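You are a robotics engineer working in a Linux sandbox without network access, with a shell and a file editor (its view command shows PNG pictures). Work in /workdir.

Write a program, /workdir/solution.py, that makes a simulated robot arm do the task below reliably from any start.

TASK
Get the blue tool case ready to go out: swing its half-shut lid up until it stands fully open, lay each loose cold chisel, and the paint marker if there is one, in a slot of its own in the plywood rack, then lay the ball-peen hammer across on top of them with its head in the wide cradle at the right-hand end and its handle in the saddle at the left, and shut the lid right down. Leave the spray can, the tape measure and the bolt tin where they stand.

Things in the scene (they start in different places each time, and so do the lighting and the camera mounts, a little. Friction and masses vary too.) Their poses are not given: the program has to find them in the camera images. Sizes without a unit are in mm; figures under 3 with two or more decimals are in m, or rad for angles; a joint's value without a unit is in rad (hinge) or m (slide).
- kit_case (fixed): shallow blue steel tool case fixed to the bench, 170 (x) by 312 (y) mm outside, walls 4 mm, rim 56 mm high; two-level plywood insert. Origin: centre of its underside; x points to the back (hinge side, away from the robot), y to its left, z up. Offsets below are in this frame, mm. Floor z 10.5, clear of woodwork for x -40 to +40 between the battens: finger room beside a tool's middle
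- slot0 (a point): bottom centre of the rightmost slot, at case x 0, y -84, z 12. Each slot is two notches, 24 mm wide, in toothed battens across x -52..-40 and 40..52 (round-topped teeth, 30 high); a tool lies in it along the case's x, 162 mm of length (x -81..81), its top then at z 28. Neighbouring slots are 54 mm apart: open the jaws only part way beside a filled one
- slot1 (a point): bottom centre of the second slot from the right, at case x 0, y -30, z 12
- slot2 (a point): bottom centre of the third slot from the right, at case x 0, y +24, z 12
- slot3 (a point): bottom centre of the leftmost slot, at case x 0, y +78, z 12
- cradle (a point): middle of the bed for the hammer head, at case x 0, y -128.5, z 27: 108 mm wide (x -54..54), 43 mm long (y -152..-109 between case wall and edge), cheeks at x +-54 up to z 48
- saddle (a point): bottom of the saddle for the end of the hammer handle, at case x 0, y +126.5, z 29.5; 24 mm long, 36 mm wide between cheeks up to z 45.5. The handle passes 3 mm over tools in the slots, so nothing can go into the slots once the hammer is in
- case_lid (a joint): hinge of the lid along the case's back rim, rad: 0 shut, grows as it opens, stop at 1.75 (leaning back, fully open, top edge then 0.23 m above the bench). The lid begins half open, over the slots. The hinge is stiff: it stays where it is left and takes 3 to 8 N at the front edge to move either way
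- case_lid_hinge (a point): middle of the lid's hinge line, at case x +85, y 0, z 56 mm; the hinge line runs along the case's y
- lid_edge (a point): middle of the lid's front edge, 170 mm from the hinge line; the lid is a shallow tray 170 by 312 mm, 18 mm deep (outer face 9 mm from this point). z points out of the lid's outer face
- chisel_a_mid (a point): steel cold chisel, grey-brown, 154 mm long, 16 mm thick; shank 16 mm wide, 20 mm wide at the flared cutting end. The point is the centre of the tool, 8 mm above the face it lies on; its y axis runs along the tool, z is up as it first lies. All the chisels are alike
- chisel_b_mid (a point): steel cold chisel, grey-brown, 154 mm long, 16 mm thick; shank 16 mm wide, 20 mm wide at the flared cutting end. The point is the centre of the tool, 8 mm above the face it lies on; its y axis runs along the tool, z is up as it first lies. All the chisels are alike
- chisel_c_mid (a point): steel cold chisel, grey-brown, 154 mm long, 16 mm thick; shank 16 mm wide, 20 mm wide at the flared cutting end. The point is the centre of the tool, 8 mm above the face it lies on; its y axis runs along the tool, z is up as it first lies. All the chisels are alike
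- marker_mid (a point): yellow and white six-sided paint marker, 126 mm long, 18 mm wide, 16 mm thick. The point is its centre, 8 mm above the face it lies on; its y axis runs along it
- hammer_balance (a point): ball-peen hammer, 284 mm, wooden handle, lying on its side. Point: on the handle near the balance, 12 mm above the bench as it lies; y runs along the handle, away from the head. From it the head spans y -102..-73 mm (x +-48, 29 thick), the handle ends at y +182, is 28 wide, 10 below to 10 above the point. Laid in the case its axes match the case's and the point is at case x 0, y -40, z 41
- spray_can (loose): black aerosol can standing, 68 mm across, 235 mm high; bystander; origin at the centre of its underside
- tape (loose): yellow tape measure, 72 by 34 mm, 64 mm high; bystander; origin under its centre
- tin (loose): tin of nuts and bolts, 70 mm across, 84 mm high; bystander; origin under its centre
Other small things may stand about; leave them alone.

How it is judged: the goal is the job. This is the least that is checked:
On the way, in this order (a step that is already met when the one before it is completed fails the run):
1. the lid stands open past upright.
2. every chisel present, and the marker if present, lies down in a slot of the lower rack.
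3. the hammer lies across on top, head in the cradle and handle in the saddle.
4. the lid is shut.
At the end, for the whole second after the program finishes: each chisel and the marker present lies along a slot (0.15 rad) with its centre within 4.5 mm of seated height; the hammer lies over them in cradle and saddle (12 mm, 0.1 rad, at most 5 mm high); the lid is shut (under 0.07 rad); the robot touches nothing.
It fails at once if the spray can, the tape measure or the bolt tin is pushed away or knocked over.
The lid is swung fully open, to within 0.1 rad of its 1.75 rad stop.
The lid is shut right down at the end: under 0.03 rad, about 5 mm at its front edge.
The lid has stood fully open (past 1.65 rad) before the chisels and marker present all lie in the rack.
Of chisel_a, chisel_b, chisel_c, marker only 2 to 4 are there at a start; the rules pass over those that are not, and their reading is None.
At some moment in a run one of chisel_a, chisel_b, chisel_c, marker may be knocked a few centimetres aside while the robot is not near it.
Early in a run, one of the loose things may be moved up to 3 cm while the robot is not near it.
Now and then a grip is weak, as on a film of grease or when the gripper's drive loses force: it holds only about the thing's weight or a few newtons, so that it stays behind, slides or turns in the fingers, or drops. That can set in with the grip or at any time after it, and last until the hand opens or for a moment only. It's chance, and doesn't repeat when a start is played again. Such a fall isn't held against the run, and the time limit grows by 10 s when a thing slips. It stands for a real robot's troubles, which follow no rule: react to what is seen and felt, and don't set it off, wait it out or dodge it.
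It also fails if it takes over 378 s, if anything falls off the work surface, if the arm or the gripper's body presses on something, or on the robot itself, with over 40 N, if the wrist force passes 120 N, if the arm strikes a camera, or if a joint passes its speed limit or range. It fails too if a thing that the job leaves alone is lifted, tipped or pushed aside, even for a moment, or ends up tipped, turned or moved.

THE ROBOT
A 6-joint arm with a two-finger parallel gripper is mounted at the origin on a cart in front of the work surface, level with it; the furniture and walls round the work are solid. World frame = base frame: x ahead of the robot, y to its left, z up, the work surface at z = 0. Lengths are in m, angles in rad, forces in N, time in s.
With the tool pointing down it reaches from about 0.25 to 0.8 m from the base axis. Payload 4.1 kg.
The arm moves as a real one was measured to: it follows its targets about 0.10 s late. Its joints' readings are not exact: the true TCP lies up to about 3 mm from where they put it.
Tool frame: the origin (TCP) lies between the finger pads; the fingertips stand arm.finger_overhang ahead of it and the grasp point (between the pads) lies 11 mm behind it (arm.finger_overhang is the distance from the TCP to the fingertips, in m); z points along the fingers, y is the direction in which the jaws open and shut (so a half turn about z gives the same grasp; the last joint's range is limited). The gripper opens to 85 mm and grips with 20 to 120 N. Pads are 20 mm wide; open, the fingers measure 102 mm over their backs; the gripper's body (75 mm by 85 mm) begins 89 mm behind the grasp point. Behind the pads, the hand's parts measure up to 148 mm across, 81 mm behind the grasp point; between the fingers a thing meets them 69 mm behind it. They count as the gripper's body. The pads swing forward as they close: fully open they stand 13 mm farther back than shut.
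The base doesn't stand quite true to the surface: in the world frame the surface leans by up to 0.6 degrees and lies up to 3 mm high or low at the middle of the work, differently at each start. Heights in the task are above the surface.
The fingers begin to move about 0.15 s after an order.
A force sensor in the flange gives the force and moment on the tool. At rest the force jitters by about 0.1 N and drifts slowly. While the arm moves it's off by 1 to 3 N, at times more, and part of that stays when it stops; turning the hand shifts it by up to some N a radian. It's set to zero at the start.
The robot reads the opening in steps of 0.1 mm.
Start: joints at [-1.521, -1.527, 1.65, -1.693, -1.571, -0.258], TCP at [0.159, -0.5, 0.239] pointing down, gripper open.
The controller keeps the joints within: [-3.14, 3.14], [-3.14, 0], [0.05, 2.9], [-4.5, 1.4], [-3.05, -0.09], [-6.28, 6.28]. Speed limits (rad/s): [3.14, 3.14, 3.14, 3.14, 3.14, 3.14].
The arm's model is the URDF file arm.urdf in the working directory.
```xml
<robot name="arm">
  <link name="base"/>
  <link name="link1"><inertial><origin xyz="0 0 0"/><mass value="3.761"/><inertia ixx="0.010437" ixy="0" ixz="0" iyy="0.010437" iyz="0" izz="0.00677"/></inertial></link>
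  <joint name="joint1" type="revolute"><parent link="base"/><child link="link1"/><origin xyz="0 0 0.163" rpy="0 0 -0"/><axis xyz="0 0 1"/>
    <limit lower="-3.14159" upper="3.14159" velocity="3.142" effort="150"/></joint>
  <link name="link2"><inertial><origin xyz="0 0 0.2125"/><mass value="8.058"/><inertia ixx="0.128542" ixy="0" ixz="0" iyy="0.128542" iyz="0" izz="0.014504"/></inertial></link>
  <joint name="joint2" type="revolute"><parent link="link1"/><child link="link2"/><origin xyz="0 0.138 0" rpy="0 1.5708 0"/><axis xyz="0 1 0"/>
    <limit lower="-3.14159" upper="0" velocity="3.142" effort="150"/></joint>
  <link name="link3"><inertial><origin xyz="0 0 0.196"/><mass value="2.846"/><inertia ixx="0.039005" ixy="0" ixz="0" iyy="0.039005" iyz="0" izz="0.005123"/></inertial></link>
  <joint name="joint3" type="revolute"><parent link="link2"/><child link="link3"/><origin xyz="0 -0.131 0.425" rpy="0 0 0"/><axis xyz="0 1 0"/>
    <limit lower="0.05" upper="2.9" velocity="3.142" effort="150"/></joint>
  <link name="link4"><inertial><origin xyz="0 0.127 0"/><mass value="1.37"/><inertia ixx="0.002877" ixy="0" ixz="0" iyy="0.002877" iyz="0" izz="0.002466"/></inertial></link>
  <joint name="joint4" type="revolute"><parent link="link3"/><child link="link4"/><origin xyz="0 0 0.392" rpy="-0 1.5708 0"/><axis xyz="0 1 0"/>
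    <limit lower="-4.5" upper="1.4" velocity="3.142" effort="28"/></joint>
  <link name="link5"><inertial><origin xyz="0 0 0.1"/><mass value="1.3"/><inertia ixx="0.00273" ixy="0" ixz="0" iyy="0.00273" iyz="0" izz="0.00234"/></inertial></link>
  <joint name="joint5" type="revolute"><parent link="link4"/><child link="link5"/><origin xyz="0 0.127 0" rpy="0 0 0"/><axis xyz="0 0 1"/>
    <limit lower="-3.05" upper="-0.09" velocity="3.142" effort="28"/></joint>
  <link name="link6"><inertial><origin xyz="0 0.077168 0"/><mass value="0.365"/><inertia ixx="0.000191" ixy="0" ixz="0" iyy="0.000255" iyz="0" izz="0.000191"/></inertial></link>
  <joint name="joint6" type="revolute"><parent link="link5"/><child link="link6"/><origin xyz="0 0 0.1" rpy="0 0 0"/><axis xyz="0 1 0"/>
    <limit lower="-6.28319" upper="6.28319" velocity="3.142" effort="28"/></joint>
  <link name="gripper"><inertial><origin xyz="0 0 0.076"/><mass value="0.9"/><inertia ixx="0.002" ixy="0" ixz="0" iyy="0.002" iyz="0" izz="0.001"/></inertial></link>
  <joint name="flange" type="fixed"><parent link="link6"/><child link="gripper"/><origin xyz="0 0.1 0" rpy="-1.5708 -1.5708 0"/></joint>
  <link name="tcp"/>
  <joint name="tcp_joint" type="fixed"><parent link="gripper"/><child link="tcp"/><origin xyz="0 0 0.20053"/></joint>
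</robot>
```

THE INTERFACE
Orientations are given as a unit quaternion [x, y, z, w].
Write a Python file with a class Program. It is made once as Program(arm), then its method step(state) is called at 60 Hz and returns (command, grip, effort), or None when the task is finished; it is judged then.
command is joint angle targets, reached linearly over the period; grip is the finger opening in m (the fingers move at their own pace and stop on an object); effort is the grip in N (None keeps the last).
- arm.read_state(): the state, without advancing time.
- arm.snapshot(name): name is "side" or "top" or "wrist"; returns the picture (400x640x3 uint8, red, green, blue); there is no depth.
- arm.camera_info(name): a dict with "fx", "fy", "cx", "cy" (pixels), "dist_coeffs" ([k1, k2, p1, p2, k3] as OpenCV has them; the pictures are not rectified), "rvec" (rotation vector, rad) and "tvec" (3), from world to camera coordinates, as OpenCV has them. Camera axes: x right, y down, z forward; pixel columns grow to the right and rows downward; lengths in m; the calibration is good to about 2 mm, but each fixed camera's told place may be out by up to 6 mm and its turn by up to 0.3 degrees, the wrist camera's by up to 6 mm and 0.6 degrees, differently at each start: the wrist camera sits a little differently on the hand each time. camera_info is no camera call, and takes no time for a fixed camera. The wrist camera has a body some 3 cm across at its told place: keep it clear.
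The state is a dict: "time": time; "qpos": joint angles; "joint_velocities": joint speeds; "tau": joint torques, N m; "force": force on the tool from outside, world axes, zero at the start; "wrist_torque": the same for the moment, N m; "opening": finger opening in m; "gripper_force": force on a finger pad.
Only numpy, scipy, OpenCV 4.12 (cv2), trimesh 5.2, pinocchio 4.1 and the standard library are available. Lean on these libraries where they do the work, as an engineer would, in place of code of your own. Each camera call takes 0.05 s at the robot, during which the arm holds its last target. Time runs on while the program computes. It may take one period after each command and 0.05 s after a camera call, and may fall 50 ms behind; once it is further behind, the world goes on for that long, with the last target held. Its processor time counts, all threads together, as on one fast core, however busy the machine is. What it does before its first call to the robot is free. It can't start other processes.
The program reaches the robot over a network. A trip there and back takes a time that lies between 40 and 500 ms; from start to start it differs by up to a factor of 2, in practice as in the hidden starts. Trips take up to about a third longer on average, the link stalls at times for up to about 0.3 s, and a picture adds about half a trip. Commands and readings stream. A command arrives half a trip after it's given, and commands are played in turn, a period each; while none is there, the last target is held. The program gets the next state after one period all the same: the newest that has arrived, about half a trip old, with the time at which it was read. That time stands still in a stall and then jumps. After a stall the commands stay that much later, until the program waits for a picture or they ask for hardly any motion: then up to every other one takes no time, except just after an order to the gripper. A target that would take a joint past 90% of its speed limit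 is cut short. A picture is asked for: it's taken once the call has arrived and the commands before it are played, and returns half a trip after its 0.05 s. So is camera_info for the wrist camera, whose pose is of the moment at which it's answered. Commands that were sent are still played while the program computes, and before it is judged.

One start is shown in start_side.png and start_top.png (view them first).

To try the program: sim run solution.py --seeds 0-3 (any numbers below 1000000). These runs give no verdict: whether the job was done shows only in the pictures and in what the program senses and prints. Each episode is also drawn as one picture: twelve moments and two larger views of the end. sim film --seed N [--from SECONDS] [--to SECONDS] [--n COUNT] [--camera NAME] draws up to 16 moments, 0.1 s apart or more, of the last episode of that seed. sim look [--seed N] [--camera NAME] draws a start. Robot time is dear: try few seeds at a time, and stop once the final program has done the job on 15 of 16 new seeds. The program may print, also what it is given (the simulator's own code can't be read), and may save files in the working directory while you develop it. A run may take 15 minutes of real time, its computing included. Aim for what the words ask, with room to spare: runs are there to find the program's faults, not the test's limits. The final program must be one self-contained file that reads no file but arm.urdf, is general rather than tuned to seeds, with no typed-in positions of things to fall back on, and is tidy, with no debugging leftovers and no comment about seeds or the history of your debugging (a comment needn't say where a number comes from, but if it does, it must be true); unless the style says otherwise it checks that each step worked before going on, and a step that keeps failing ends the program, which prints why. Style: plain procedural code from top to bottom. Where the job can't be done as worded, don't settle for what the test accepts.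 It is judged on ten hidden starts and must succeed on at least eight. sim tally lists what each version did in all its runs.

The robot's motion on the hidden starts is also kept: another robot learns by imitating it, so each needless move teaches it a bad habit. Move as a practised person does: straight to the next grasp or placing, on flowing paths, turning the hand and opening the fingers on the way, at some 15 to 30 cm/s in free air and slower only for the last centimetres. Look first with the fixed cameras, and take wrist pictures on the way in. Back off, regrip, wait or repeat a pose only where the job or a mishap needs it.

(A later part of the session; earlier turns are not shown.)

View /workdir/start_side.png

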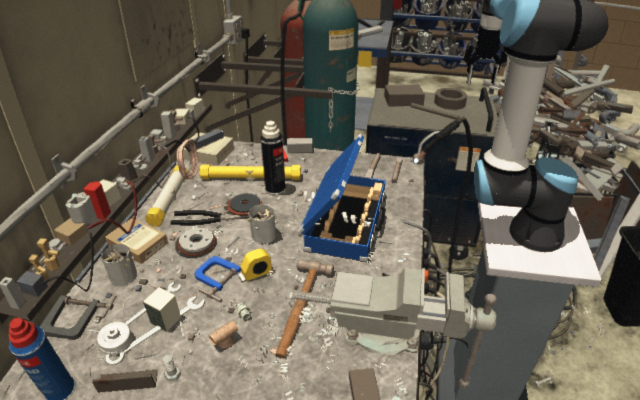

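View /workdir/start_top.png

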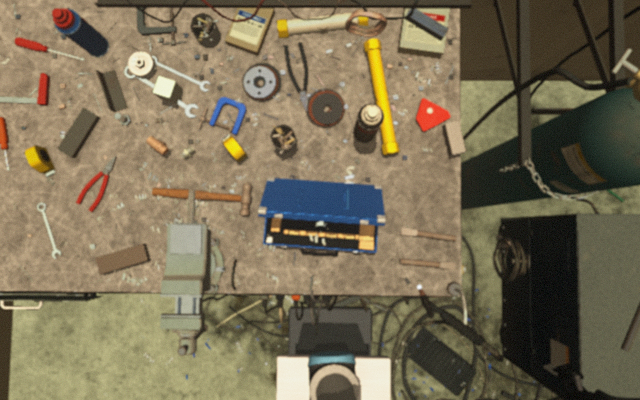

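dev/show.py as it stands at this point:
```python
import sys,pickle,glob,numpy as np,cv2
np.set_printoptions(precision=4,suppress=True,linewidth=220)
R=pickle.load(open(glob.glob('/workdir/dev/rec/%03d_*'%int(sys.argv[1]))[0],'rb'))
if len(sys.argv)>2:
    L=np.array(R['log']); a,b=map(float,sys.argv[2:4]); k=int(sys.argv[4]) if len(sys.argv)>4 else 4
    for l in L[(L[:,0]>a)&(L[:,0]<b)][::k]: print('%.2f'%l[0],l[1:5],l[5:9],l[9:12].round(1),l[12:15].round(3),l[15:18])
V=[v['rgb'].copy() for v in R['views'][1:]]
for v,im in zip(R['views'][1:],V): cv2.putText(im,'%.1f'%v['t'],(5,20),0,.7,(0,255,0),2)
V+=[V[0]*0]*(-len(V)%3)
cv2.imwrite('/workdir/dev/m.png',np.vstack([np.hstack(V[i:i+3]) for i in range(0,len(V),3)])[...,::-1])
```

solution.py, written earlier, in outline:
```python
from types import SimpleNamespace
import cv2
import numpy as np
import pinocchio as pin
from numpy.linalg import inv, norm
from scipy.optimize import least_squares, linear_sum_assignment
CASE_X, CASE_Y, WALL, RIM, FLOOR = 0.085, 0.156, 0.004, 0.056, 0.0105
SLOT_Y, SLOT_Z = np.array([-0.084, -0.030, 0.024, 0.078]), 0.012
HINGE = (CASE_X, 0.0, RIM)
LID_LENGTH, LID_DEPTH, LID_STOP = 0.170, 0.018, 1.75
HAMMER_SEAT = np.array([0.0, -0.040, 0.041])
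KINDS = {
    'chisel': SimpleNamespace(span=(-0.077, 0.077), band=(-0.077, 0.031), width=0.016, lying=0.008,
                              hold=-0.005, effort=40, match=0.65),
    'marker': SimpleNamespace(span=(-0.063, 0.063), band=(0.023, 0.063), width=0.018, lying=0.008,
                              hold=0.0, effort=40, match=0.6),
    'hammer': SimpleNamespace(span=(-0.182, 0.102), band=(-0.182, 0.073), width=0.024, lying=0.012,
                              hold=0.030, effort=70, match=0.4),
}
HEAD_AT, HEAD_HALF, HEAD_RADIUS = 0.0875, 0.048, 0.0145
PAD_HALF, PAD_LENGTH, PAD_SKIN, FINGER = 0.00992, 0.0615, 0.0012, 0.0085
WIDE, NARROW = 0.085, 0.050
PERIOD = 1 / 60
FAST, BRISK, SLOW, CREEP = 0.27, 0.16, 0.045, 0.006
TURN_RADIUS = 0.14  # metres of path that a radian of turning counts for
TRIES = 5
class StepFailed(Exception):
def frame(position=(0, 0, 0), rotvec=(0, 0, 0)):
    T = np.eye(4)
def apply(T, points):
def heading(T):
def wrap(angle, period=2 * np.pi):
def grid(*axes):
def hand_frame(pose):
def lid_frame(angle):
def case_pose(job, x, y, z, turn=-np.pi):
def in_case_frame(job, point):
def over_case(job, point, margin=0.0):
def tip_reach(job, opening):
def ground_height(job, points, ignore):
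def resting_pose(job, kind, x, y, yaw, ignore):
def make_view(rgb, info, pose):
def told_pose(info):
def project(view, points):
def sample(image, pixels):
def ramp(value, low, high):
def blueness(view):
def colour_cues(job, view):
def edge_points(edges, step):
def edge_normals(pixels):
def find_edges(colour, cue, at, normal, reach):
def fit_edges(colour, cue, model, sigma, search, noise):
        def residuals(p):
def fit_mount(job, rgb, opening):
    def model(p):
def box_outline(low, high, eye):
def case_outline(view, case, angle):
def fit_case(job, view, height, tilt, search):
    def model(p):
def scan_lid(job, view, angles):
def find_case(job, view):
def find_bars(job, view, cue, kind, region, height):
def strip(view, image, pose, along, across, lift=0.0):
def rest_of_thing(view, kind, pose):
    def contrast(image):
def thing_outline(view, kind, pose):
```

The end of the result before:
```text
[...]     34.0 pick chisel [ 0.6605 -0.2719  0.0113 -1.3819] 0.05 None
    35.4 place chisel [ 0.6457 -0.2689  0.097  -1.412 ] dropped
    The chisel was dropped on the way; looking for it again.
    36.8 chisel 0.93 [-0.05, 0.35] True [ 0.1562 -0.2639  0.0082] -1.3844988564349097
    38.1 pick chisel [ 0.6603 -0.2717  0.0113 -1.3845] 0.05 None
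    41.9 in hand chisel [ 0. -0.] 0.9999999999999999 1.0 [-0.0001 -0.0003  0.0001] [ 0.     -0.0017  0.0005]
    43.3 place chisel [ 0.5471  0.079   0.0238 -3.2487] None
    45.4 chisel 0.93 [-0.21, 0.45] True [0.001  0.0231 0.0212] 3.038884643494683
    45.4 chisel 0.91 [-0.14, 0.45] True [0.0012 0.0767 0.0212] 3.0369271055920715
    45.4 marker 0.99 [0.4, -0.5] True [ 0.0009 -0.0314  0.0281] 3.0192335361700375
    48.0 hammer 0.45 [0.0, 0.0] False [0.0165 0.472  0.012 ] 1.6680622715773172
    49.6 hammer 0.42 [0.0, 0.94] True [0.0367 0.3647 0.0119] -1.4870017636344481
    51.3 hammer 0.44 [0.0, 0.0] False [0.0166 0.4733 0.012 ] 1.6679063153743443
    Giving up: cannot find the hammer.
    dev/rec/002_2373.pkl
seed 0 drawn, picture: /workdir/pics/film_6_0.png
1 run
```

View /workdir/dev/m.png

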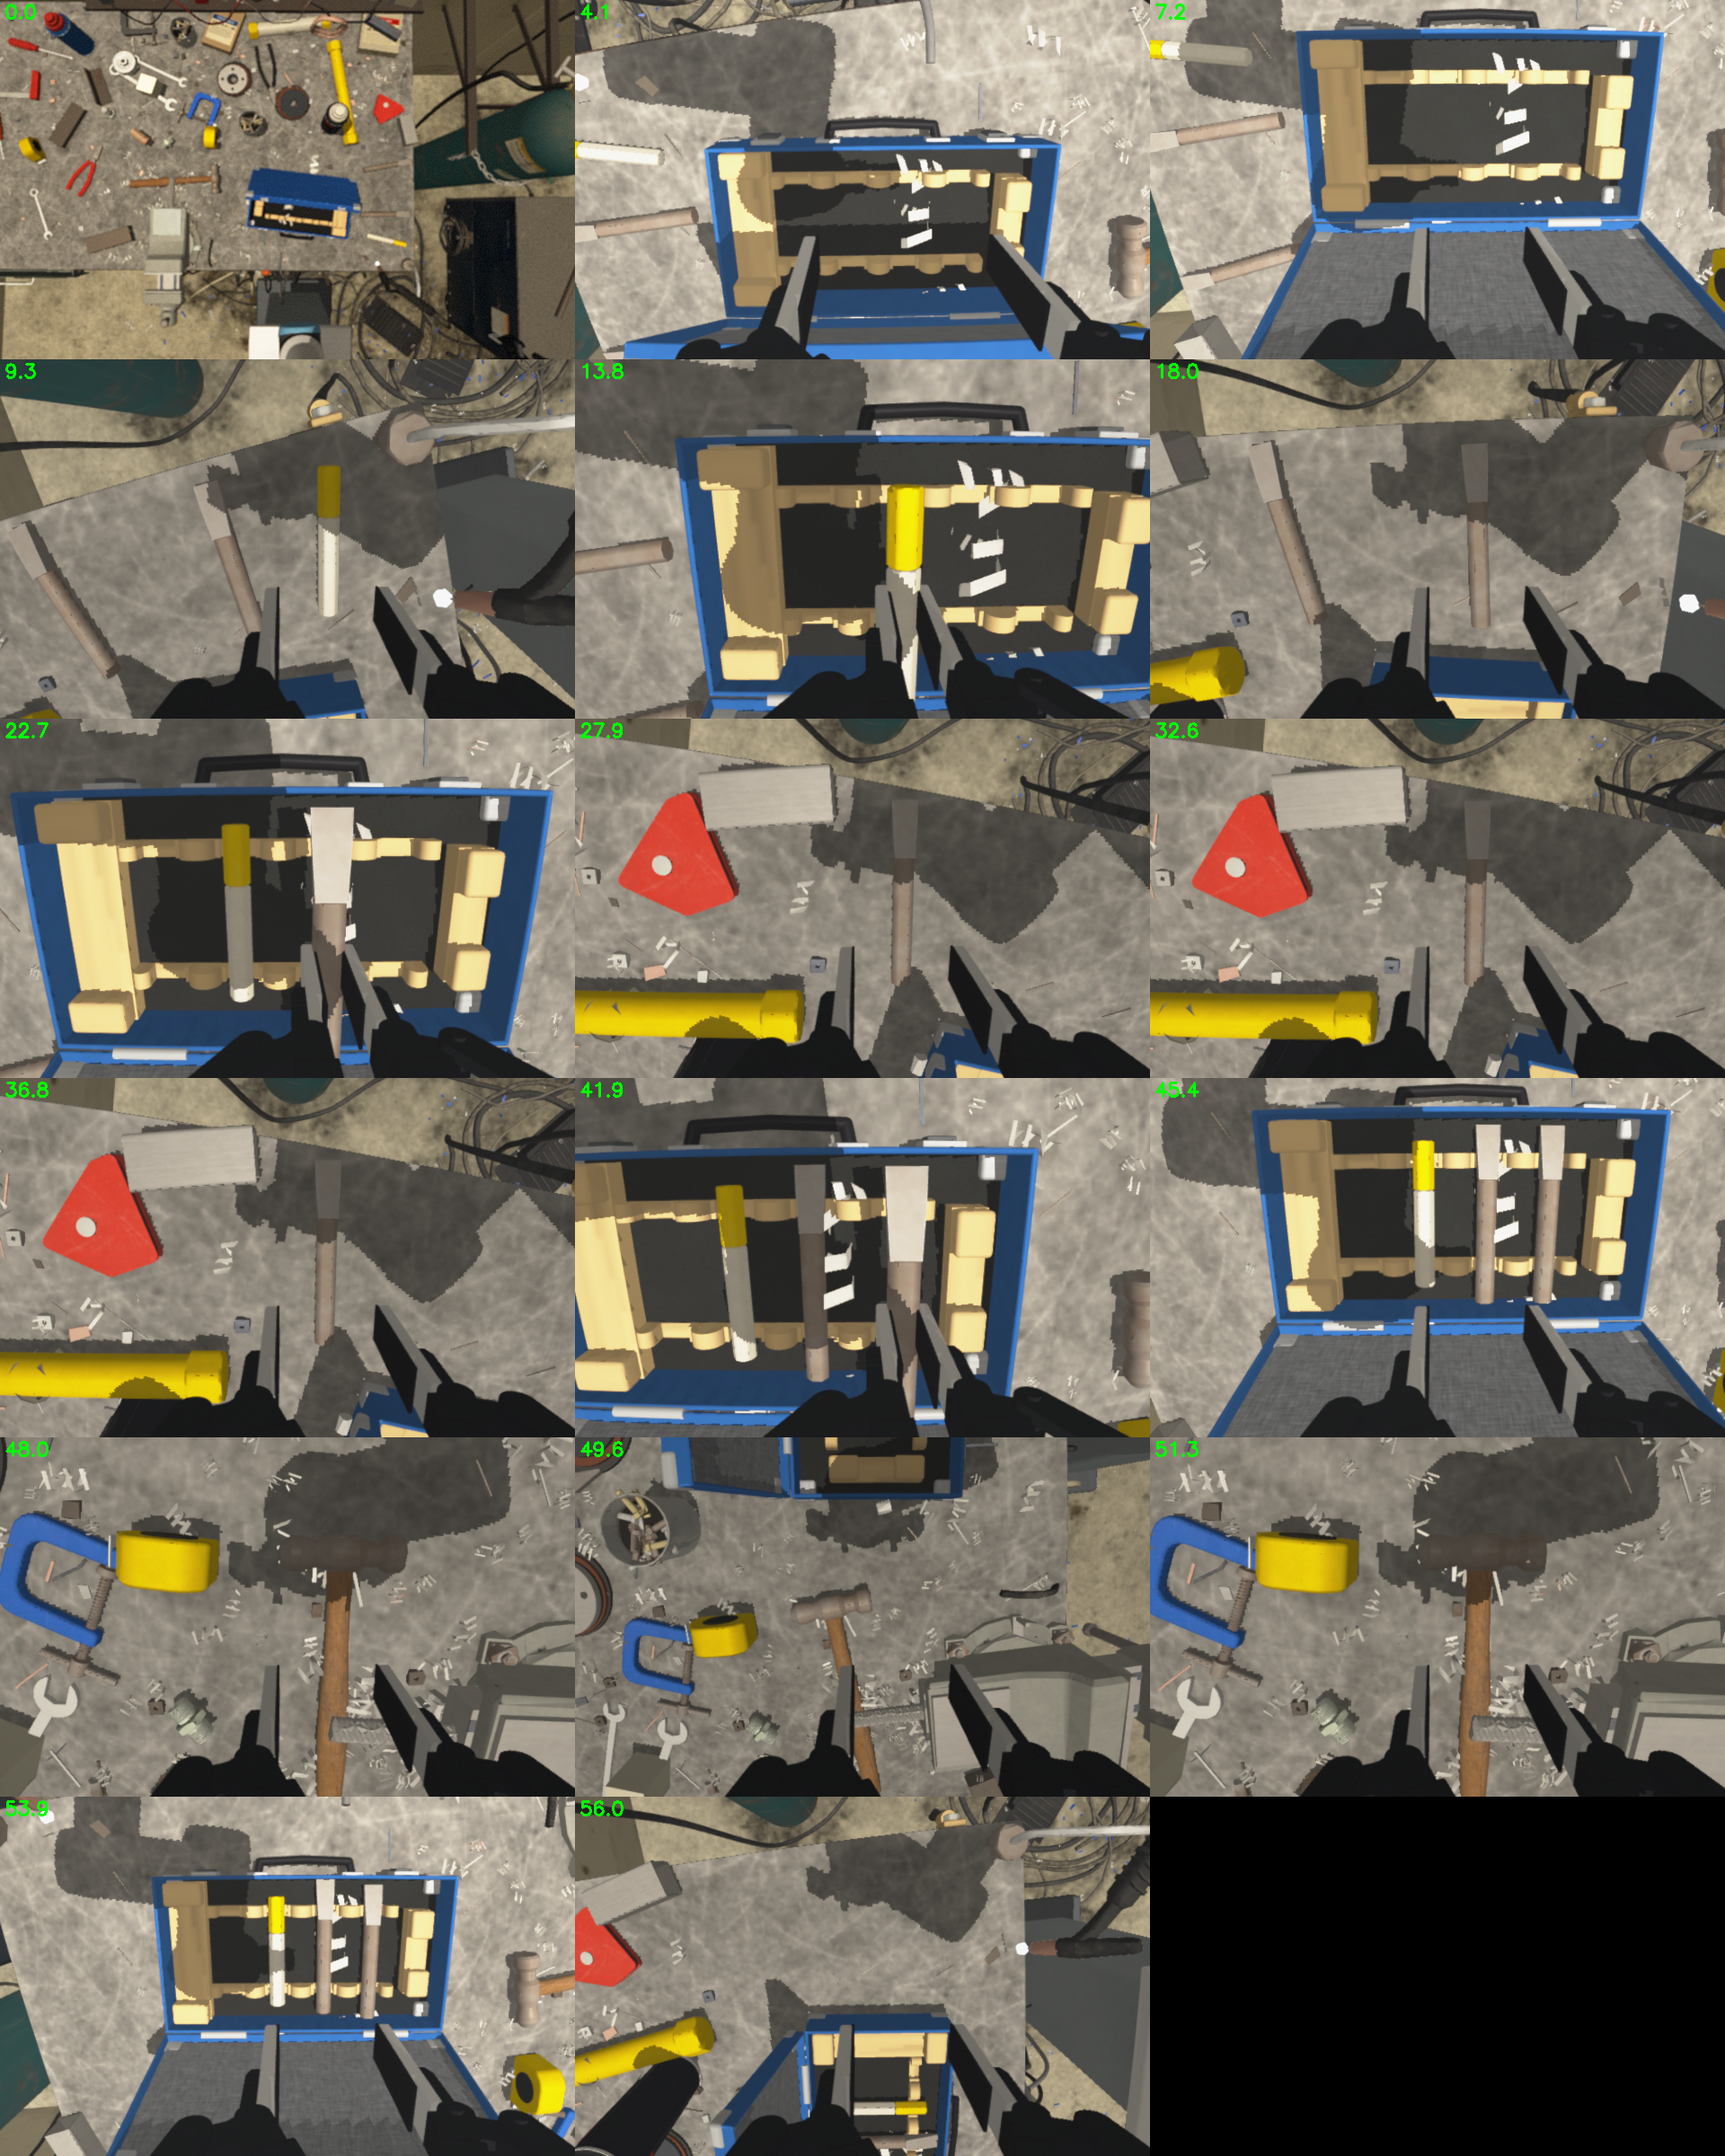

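```bash
cd /workdir/dev; python3 show.py 2 29.2 31.2 4; echo; python3 show.py 2 34.2 35.6 4; echo; python3 show.py 2 38.3 39.8 4;echo; python3 show.py 2 19.6 21 4; cat > rp.py <<'E'
import sys,os,time,glob,copy; os.chdir('/workdir'); sys.path[:0]=['/workdir','/workdir/dev']
import pickle, numpy as np, solution as S
from solution import *
np.set_printoptions(precision=4,suppress=True,linewidth=200)
def load(n): return pickle.load(open(glob.glob('/workdir/dev/rec/%03d_*'%n)[0],'rb'))
def at(R,t):
    v=min(R['views'][1:],key=lambda v:abs(v['t']-t))
    class A:
        finger_overhang=.008
        def read_state(s): return v['state']
    job=Program(A()).job; job.note=print
    job.case,job.lid,job.tools,job.hammer,job.mount,job.pose=v['case'],v['lid'],copy.deepcopy(v['tools']),copy.deepcopy(v['hammer']),v['mount'],v['hand']
    return job,make_view(v['rgb'],v['info'],v['pose'])
E
python3 -c "
from rp import *
R=load(2)
o=[]
for t in (45.4,53.9):
    job,v=at(R,t); update_tools(job,v); print()
    o.append(np.uint8(sample(v.rgb,project(v,apply(job.case,grid(np.arange(.1,-.1,-.0004),np.arange(.17,-.17,-.0004),[.02])[:,:,0])))))
cv2.imwrite('dev/m.png',np.hstack(o)[...,::-1])
"
```

View /workdir/dev/m.png

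```text
29.21 [ 0.6604 -0.2721  0.0113 -1.3792] [ 0.6603 -0.272   0.0266 -1.3792] [ 0.3 -0.8 -0.7] [-0.01  -0.013 -0.002] [0.05   0.0501 0.    ]
29.27 [ 0.6604 -0.2721  0.0113 -1.3792] [ 0.6603 -0.272   0.021  -1.3792] [ 0.5  0.  -0.5] [ 0.01  -0.04   0.011] [0.     0.0501 0.    ]
29.34 [ 0.6604 -0.2721  0.0113 -1.3792] [ 0.6603 -0.2721  0.0172 -1.3792] [0.4 0.4 0.4] [ 0.003 -0.03  -0.002] [0.     0.0501 0.    ]
29.41 [ 0.6604 -0.2721  0.0113 -1.3792] [ 0.6603 -0.272   0.0145 -1.3792] [ 0.4 -0.5  0.1] [-0.002 -0.025  0.003] [0.     0.0501 0.    ]
29.46 [ 0.6604 -0.2721  0.0113 -1.3792] [ 0.6603 -0.272   0.0131 -1.3792] [ 0.3  0.3 -0.3] [-0.001 -0.028 -0.003] [0.     0.0501 0.    ]
29.55 [ 0.6604 -0.2721  0.0113 -1.3792] [ 0.6604 -0.2721  0.0116 -1.3792] [ 0.2  0.2 -0.3] [-0.002 -0.018  0.003] [0.     0.0501 0.    ]
29.61 [ 0.6604 -0.2721  0.0113 -1.3792] [ 0.6604 -0.2721  0.0113 -1.3792] [ 0.4  0.3 -0.4] [ 0.    -0.011 -0.005] [0.     0.0501 0.    ]
29.68 [ 0.6604 -0.2721  0.0113 -1.3792] [ 0.6604 -0.2721  0.0113 -1.3792] [ 0.2  0.  -0.2] [ 0.001 -0.021  0.009] [0.     0.0501 0.    ]
29.73 [ 0.6604 -0.2721  0.0113 -1.3792] [ 0.6604 -0.2721  0.0113 -1.3792] [ 0.4  0.2 -0. ] [ 0.003 -0.022 -0.   ] [0.     0.0464 0.    ]
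29.82 [ 0.6604 -0.2721  0.0113 -1.3792] [ 0.6604 -0.2721  0.0113 -1.3792] [ 0.2  0.4 -0.1] [ 0.007 -0.016  0.003] [0.     0.0329 0.    ]
29.88 [ 0.6604 -0.2721  0.0113 -1.3792] [ 0.6604 -0.2721  0.0113 -1.3792] [ 0.3 -0.  -0.2] [ 0.006 -0.02  -0.008] [0.     0.0229 0.    ]
29.95 [ 0.6604 -0.2721  0.0113 -1.3792] [ 0.6605 -0.2721  0.0114 -1.3792] [-2.   1.2  5.2] [0.224 0.562 0.017] [ 0.      0.0133 33.5035]
30.02 [ 0.6604 -0.2721  0.0113 -1.3792] [ 0.6606 -0.2722  0.0115 -1.3792] [0.3 0.2 2. ] [ 0.026 -0.043  0.009] [ 0.      0.0125 42.7287]
30.07 [ 0.6604 -0.2721  0.0114 -1.3792] [ 0.6606 -0.2722  0.0115 -1.3791] [0.5 0.  2.1] [ 0.023 -0.048  0.008] [ 0.      0.0125 42.7315]
30.14 [ 0.6604 -0.2721  0.0121 -1.3792] [ 0.6606 -0.2722  0.0115 -1.3792] [0.6 0.2 2.1] [ 0.005 -0.086  0.015] [ 0.      0.0125 42.744 ]
30.15 [ 0.6604 -0.2721  0.0146 -1.3792] [ 0.6606 -0.2722  0.0115 -1.3792] [ 0.4 -0.1  2.2] [ 0.013 -0.068  0.025] [ 0.      0.0125 42.7353]
30.15 [ 0.6604 -0.2721  0.0207 -1.3792] [ 0.6606 -0.2722  0.0115 -1.3792] [ 0.4 -0.1  2.2] [ 0.013 -0.068  0.025] [ 0.      0.0125 42.7353]
30.35 [ 0.6604 -0.2721  0.0314 -1.3792] [ 0.6605 -0.2721  0.0114 -1.3792] [0.7 0.3 0.5] [ 0.02  -0.081  0.002] [ 0.      0.0153 11.1294]
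30.38 [ 0.6604 -0.2721  0.0461 -1.3792] [ 0.6605 -0.2721  0.0114 -1.3792] [0.7 0.2 0. ] [ 0.005 -0.119  0.001] [ 0.      0.0151 12.9533]
30.48 [ 0.6597 -0.2719  0.0626 -1.3806] [ 0.6604 -0.2721  0.0115 -1.3792] [ 0.8  0.1 -1.3] [-0.04  -0.107 -0.007] [ 0.      0.0151 13.3973]
30.54 [ 0.6563 -0.2712  0.0769 -1.3875] [ 0.6603 -0.272   0.012  -1.3792] [ 0.8 -0.  -1.5] [ 0.006 -0.119  0.005] [ 0.      0.0151 13.3853]
30.59 [ 0.6482 -0.2696  0.0863 -1.4039] [ 0.6602 -0.272   0.0134 -1.3792] [ 1.2  0.3 -2.1] [ 0.006 -0.117 -0.004] [ 0.      0.0151 13.3868]
30.68 [ 0.6354 -0.267   0.0906 -1.4301] [ 0.6601 -0.2719  0.0204 -1.3792] [ 0.4 -0.1 -2.2] [ 0.019 -0.136 -0.004] [ 0.      0.0143 12.7894]
30.73 [ 0.6212 -0.2641  0.0923 -1.4588] [ 0.6602 -0.272   0.0279 -1.3792] [-0.2  0.4 -1.2] [-0.004 -0.029  0.001] [0.     0.0025 0.    ]
30.82 [ 0.6122 -0.2623  0.0934 -1.4771] [ 0.6601 -0.272   0.0446 -1.3795] [ 0.6 -0.3 -0.5] [-0.009 -0.061  0.002] [0. 0. 0.]
30.88 [ 0.6088 -0.2616  0.0938 -1.4841] [ 0.6596 -0.2719  0.0584 -1.381 ] [ 0.5 -0.2  0.2] [-0.029 -0.107 -0.   ] [0. 0. 0.]
30.94 [ 0.6088 -0.2616  0.0938 -1.4841] [ 0.6567 -0.2714  0.0729 -1.3876] [ 1.3 -1.2  2. ] [-0.043 -0.183 -0.007] [0.027 0.    0.   ]
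31.01 [ 0.6088 -0.2616  0.0938 -1.4841] [ 0.6496 -0.27    0.0834 -1.4022] [2.1 0.  0.9] [-0.035 -0.226  0.003] [0.027 0.    0.   ]
31.08 [ 0.6088 -0.2616  0.0938 -1.4841] [ 0.6364 -0.2674  0.0896 -1.4289] [ 1.4 -0.3  1. ] [ 0.005 -0.072 -0.002] [0.027 0.    0.   ]
31.13 [ 0.6088 -0.2616  0.0938 -1.4841] [ 0.6266 -0.2654  0.0915 -1.4483] [ 0.6 -0.6  0.5] [ 0.022  0.048 -0.001] [0.027 0.    0.   ]

34.21 [ 0.6605 -0.2719  0.0113 -1.3819] [ 0.6605 -0.2719  0.0113 -1.3819] [0.5 0.1 0.3] [-0.002 -0.019 -0.002] [0.     0.0501 0.    ]
34.28 [ 0.6605 -0.2719  0.0113 -1.3819] [ 0.6605 -0.2719  0.0113 -1.3819] [0.4 0.2 0.5] [-0.003 -0.027 -0.001] [0.     0.0501 0.    ]
34.34 [ 0.6605 -0.2719  0.0113 -1.3819] [ 0.6605 -0.2719  0.0113 -1.3819] [0.9 0.2 0.2] [-0.005 -0.034 -0.002] [0.    0.044 0.   ]
34.39 [ 0.6605 -0.2719  0.0113 -1.3819] [ 0.6605 -0.2719  0.0113 -1.3819] [0.4 0.1 0.2] [ 0.002 -0.028  0.003] [0.     0.0366 0.    ]
34.39 [ 0.6605 -0.2719  0.0113 -1.3819] [ 0.6605 -0.2719  0.0113 -1.3819] [0.4 0.1 0.2] [ 0.002 -0.028  0.003] [0.     0.0366 0.    ]
34.39 [ 0.6605 -0.2719  0.0113 -1.3819] [ 0.6605 -0.2719  0.0113 -1.3819] [0.4 0.1 0.2] [ 0.002 -0.028  0.003] [0.     0.0366 0.    ]
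34.61 [ 0.6605 -0.2719  0.0113 -1.3819] [ 0.6607 -0.272   0.0115 -1.3819] [0.4 0.1 2.6] [ 0.034 -0.011  0.01 ] [ 0.      0.0125 42.7238]
34.67 [ 0.6605 -0.2719  0.0114 -1.3819] [ 0.6607 -0.272   0.0115 -1.3819] [0.7 0.2 2.6] [ 0.018 -0.027  0.004] [ 0.      0.0125 42.7165]
34.74 [ 0.6605 -0.2719  0.0121 -1.3819] [ 0.6607 -0.272   0.0115 -1.3819] [0.6 0.3 2.7] [ 0.021 -0.057  0.016] [ 0.      0.0125 42.7248]
34.80 [ 0.6605 -0.2719  0.0146 -1.3819] [ 0.6607 -0.272   0.0115 -1.3819] [ 0.4  0.2 -1.4] [-0.044 -0.054  0.002] [ 0.      0.0147 18.5142]
34.88 [ 0.6605 -0.2719  0.0207 -1.3819] [ 0.6606 -0.2719  0.0114 -1.3819] [0.7 0.3 1.5] [-0.003 -0.075  0.   ] [ 0.      0.0151 13.5337]
34.94 [ 0.6605 -0.2719  0.0314 -1.3819] [ 0.6605 -0.2719  0.0114 -1.3819] [ 0.9 -0.2 -1.2] [-0.044 -0.116  0.001] [ 0.      0.015  14.2475]
35.00 [ 0.6605 -0.2719  0.0461 -1.3819] [ 0.6604 -0.2718  0.0119 -1.3819] [ 0.7  0.  -2.1] [-0.002 -0.111  0.003] [ 0.      0.0146 18.4067]
35.08 [ 0.6598 -0.2718  0.0626 -1.3833] [ 0.6603 -0.2717  0.0151 -1.3819] [ 1.3 -0.8 -2.9] [-0.003 -0.11   0.002] [ 0.      0.0145 18.4669]
35.13 [ 0.6564 -0.2711  0.0769 -1.3902] [ 0.6602 -0.2717  0.0194 -1.3819] [ 1.4 -0.6 -3.2] [ 0.01  -0.102  0.004] [ 0.      0.0141 18.3353]
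35.19 [ 0.6507 -0.2699  0.0876 -1.4018] [ 0.6604 -0.2719  0.028  -1.3819] [ 0.7 -0.3 -1.2] [-0.007 -0.035  0.   ] [0.     0.0022 0.    ]
35.27 [ 0.6471 -0.2692  0.0944 -1.4091] [ 0.6603 -0.2718  0.0427 -1.3822] [ 0.3 -0.8 -0.9] [-0.006 -0.04   0.005] [0. 0. 0.]
35.32 [ 0.6457 -0.2689  0.097  -1.412 ] [ 0.66   -0.2718  0.0544 -1.3831] [ 0.7 -0.4  0.2] [-0.014 -0.08   0.003] [0. 0. 0.]
35.41 [ 0.6457 -0.2689  0.097  -1.412 ] [ 0.6563 -0.2712  0.0746 -1.3911] [ 0.7 -0.2 -0. ] [-0.029 -0.081  0.002] [0.027 0.    0.   ]
35.48 [ 0.6457 -0.2689  0.097  -1.412 ] [ 0.6513 -0.2701  0.0868 -1.4013] [-0.1 -0.6  1. ] [ 0.004  0.025 -0.005] [0.027 0.    0.   ]
35.54 [ 0.6457 -0.2689  0.097  -1.412 ] [ 0.6483 -0.2695  0.093  -1.4072] [-0.  -0.4  1.1] [0.018 0.063 0.   ] [0.027 0.    0.   ]

38.31 [ 0.6603 -0.2717  0.0113 -1.3845] [ 0.6603 -0.2717  0.0114 -1.3845] [ 1.2 -0.4 -0.2] [-0.006 -0.051 -0.001] [0.     0.0501 0.    ]
38.38 [ 0.6603 -0.2717  0.0113 -1.3845] [ 0.6603 -0.2717  0.0113 -1.3845] [ 1.2 -0.5 -0.1] [-0.003 -0.051 -0.005] [0.     0.0501 0.    ]
38.45 [ 0.6603 -0.2717  0.0113 -1.3845] [ 0.6603 -0.2717  0.0113 -1.3845] [ 1.1 -0.1  0. ] [-0.01  -0.059 -0.002] [0.     0.0486 0.    ]
38.52 [ 0.6603 -0.2717  0.0113 -1.3845] [ 0.6603 -0.2717  0.0113 -1.3845] [ 1.1 -0.4  0. ] [-0.017 -0.055 -0.007] [0.     0.0391 0.    ]
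38.58 [ 0.6603 -0.2717  0.0113 -1.3845] [ 0.6603 -0.2717  0.0113 -1.3845] [ 1.3 -0.3  0.2] [-0.012 -0.048  0.004] [0.     0.0304 0.    ]
38.63 [ 0.6603 -0.2717  0.0113 -1.3845] [ 0.6603 -0.2717  0.0113 -1.3845] [ 1.1 -0.1  0.1] [-0.008 -0.05   0.002] [0.     0.0216 0.    ]
38.71 [ 0.6603 -0.2717  0.0113 -1.3845] [ 0.6605 -0.2718  0.0116 -1.3845] [ 1.2 -0.   1.5] [-0.019 -0.012  0.012] [ 0.      0.0125 42.685 ]
38.77 [ 0.6603 -0.2717  0.0113 -1.3845] [ 0.6605 -0.2718  0.0116 -1.3845] [ 0.9 -0.4  2.8] [0.025 0.033 0.013] [ 0.      0.0125 42.8227]
38.84 [ 0.6603 -0.2717  0.0115 -1.3845] [ 0.6605 -0.2718  0.0116 -1.3845] [ 0.8 -0.3  2.6] [0.017 0.031 0.016] [ 0.      0.0125 42.8207]
38.92 [ 0.6603 -0.2717  0.0125 -1.3845] [ 0.6604 -0.2718  0.0116 -1.3845] [ 1.  -0.2  2.7] [0.023 0.019 0.013] [ 0.      0.0125 42.8209]
38.98 [ 0.6603 -0.2717  0.0157 -1.3845] [ 0.6604 -0.2718  0.0116 -1.3845] [ 0.9 -0.3  2.5] [0.026 0.02  0.004] [ 0.      0.0125 42.8207]
39.05 [ 0.6603 -0.2717  0.0229 -1.3845] [ 0.6604 -0.2718  0.0116 -1.3845] [ 1.8 -0.8  1.2] [-0.117 -0.188  0.005] [ 0.      0.0125 42.7024]
39.10 [ 0.6603 -0.2717  0.0347 -1.3845] [ 0.6603 -0.2717  0.0117 -1.3845] [ 1.   0.1 -2.4] [-0.01  -0.063  0.003] [ 0.      0.0125 42.398 ]
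39.17 [ 0.6602 -0.2717  0.0502 -1.3846] [ 0.66   -0.2715  0.0129 -1.3845] [ 0.5  0.3 -3.8] [-0.004 -0.033  0.004] [ 0.      0.0125 42.3778]
39.24 [ 0.6591 -0.2715  0.0665 -1.387 ] [ 0.6599 -0.2715  0.0168 -1.3845] [-0.1  0.2 -4.4] [-0.013 -0.02  -0.002] [ 0.      0.0125 42.3708]
39.31 [ 0.6547 -0.2706  0.0798 -1.396 ] [ 0.6598 -0.2714  0.0247 -1.3845] [ 0.4  0.2 -5. ] [-0.009 -0.036  0.004] [ 0.      0.0125 42.3663]
39.38 [ 0.6453 -0.2687  0.0878 -1.4149] [ 0.6599 -0.2715  0.0386 -1.3846] [ 0.8 -0.1 -4. ] [-0.01  -0.04   0.006] [ 0.      0.0125 42.37  ]
39.43 [ 0.6314 -0.2659  0.0911 -1.443 ] [ 0.6598 -0.2715  0.0501 -1.3852] [ 0.6 -0.4 -2.8] [-0.021 -0.101 -0.004] [ 0.      0.0125 42.3758]
39.48 [ 0.615  -0.2626  0.0916 -1.4763] [ 0.6589 -0.2714  0.0619 -1.3874] [ 0.6 -0.1 -2.3] [-0.041 -0.188  0.005] [ 0.      0.0125 42.383 ]
39.58 [ 0.598  -0.2592  0.0916 -1.5107] [ 0.6526 -0.2702  0.0797 -1.401 ] [ 2.3 -0.  -1.7] [-0.064 -0.302  0.008] [ 0.      0.0125 42.3965]
39.65 [ 0.581  -0.2558  0.0915 -1.5452] [ 0.6411 -0.268   0.0878 -1.4245] [ 2.5  0.1 -1.6] [-0.055 -0.254 -0.   ] [ 0.      0.0125 42.3975]
39.71 [ 0.5641 -0.2524  0.0914 -1.5797] [ 0.6287 -0.2655  0.0904 -1.4493] [ 3.1 -0.9 -2.6] [-0.038 -0.195  0.003] [ 0.      0.0125 42.3945]
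39.77 [ 0.548  -0.2484  0.0913 -1.6162] [ 0.6125 -0.2622  0.0912 -1.4816] [ 0.8 -0.8 -2.6] [-0.02  -0.081 -0.002] [ 0.      0.0125 42.3928]

19.62 [ 0.506  -0.2634  0.0105 -1.5387] [ 0.5059 -0.2633  0.0107 -1.5387] [1.9 0.1 0.4] [-0.    -0.071  0.01 ] [0.     0.0501 0.    ]
19.68 [ 0.506  -0.2634  0.0105 -1.5387] [ 0.5059 -0.2634  0.0105 -1.5388] [ 1.6 -0.1  0.2] [-0.001 -0.064  0.003] [0.     0.0501 0.    ]
19.76 [ 0.506  -0.2634  0.0105 -1.5387] [ 0.506  -0.2634  0.0105 -1.5387] [1.8 0.1 0.1] [-0.011 -0.073  0.008] [0.     0.0495 0.    ]
19.81 [ 0.506  -0.2634  0.0105 -1.5387] [ 0.506  -0.2634  0.0105 -1.5388] [2.1 0.1 0.3] [-0.    -0.073 -0.001] [0.     0.0428 0.    ]
19.88 [ 0.506  -0.2634  0.0105 -1.5387] [ 0.506  -0.2634  0.0104 -1.5387] [ 1.5 -0.   0.5] [ 0.004 -0.069  0.008] [0.     0.0329 0.    ]
19.96 [ 0.506  -0.2634  0.0105 -1.5387] [ 0.506  -0.2634  0.0105 -1.5388] [1.7 0.1 0.7] [ 0.    -0.064  0.006] [0.     0.0204 0.    ]
20.02 [ 0.506  -0.2634  0.0105 -1.5387] [ 0.5061 -0.2635  0.0107 -1.5387] [1.4 0.9 5.4] [0.239 0.109 0.025] [ 0.      0.0128 42.2176]
20.07 [ 0.506  -0.2634  0.0105 -1.5387] [ 0.5062 -0.2635  0.0107 -1.5387] [1.5 0.6 3.7] [ 0.132 -0.035  0.024] [ 0.      0.0128 42.0424]
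20.15 [ 0.506  -0.2634  0.0106 -1.5387] [ 0.5062 -0.2635  0.0107 -1.5387] [1.8 0.3 3.7] [ 0.12  -0.047  0.009] [ 0.      0.0128 42.0437]
20.22 [ 0.506  -0.2634  0.0116 -1.5387] [ 0.5062 -0.2635  0.0107 -1.5387] [1.5 0.5 3.7] [ 0.118 -0.046  0.014] [ 0.      0.0128 42.0436]
20.28 [ 0.506  -0.2634  0.0149 -1.5387] [ 0.5062 -0.2635  0.0107 -1.5387] [1.3 0.3 3.7] [ 0.124 -0.049  0.011] [ 0.      0.0128 42.0424]
20.34 [ 0.506  -0.2634  0.0221 -1.5387] [ 0.5062 -0.2635  0.0107 -1.5387] [ 2.2 -0.1  2.4] [-0.001 -0.176  0.01 ] [ 0.      0.0128 41.9697]
20.41 [ 0.506  -0.2634  0.0339 -1.5387] [ 0.506  -0.2634  0.0108 -1.5387] [ 1.4  0.4 -2.8] [-0.005 -0.065 -0.   ] [ 0.      0.0128 41.5343]
20.47 [ 0.506  -0.2633  0.0494 -1.539 ] [ 0.5057 -0.2632  0.0117 -1.5388] [ 1.7 -0.3 -3.7] [-0.001 -0.071 -0.001] [ 0.      0.0128 41.521 ]
20.54 [ 0.5061 -0.2625  0.0658 -1.5441] [ 0.5056 -0.2631  0.0155 -1.5388] [ 1.6 -0.3 -4.1] [-0.021 -0.058  0.006] [ 0.      0.0128 41.5124]
20.61 [ 0.5065 -0.259   0.0793 -1.5645] [ 0.5055 -0.263   0.0229 -1.5388] [ 1.9 -0.2 -5.1] [-0.026 -0.058  0.003] [ 0.      0.0128 41.5073]
20.69 [ 0.5074 -0.2516  0.0878 -1.6082] [ 0.5056 -0.2631  0.0381 -1.539 ] [ 2.1 -0.3 -4.5] [-0.027 -0.051  0.003] [ 0.      0.0128 41.5106]
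20.73 [ 0.5088 -0.2405  0.0914 -1.674 ] [ 0.5057 -0.263   0.0456 -1.5394] [ 0.8 -0.5 -4.7] [-0.044 -0.071  0.003] [ 0.      0.0128 41.5141]
20.82 [ 0.5104 -0.2272  0.0923 -1.7525] [ 0.5062 -0.2616  0.0669 -1.5505] [ 0.9 -1.8 -2.4] [-0.187 -0.034 -0.   ] [ 0.      0.0128 41.535 ]
20.89 [ 0.5121 -0.2135  0.0924 -1.834 ] [ 0.507  -0.2567  0.0806 -1.5816] [ 1.7 -2.8 -1.8] [-0.242 -0.027  0.007] [ 0.      0.0128 41.5489]
20.95 [ 0.5138 -0.1997  0.0926 -1.9157] [ 0.5079 -0.2496  0.0872 -1.6244] [ 1.3 -2.4 -1.1] [-0.222 -0.047  0.004] [ 0.      0.0128 41.5512]
chisel 0.93 [-0.21, 0.45] True [0.001  0.0231 0.0212] 3.038884643494683
chisel 0.91 [-0.14, 0.45] True [0.0012 0.0767 0.0212] 3.0369271055920715
marker 0.99 [0.4, -0.5] True [ 0.0009 -0.0314  0.0281] 3.0192335361700375

chisel 0.92 [-0.38, 0.45] True [-0.0046  0.0236  0.0219] 3.036304945676435
chisel 0.91 [-0.19, 0.16] True [0.0019 0.077  0.021 ] 3.0344900989159003
marker 0.99 [-0.57, 0.4] True [ 0.001  -0.0314  0.02  ] 3.019173305693482
```

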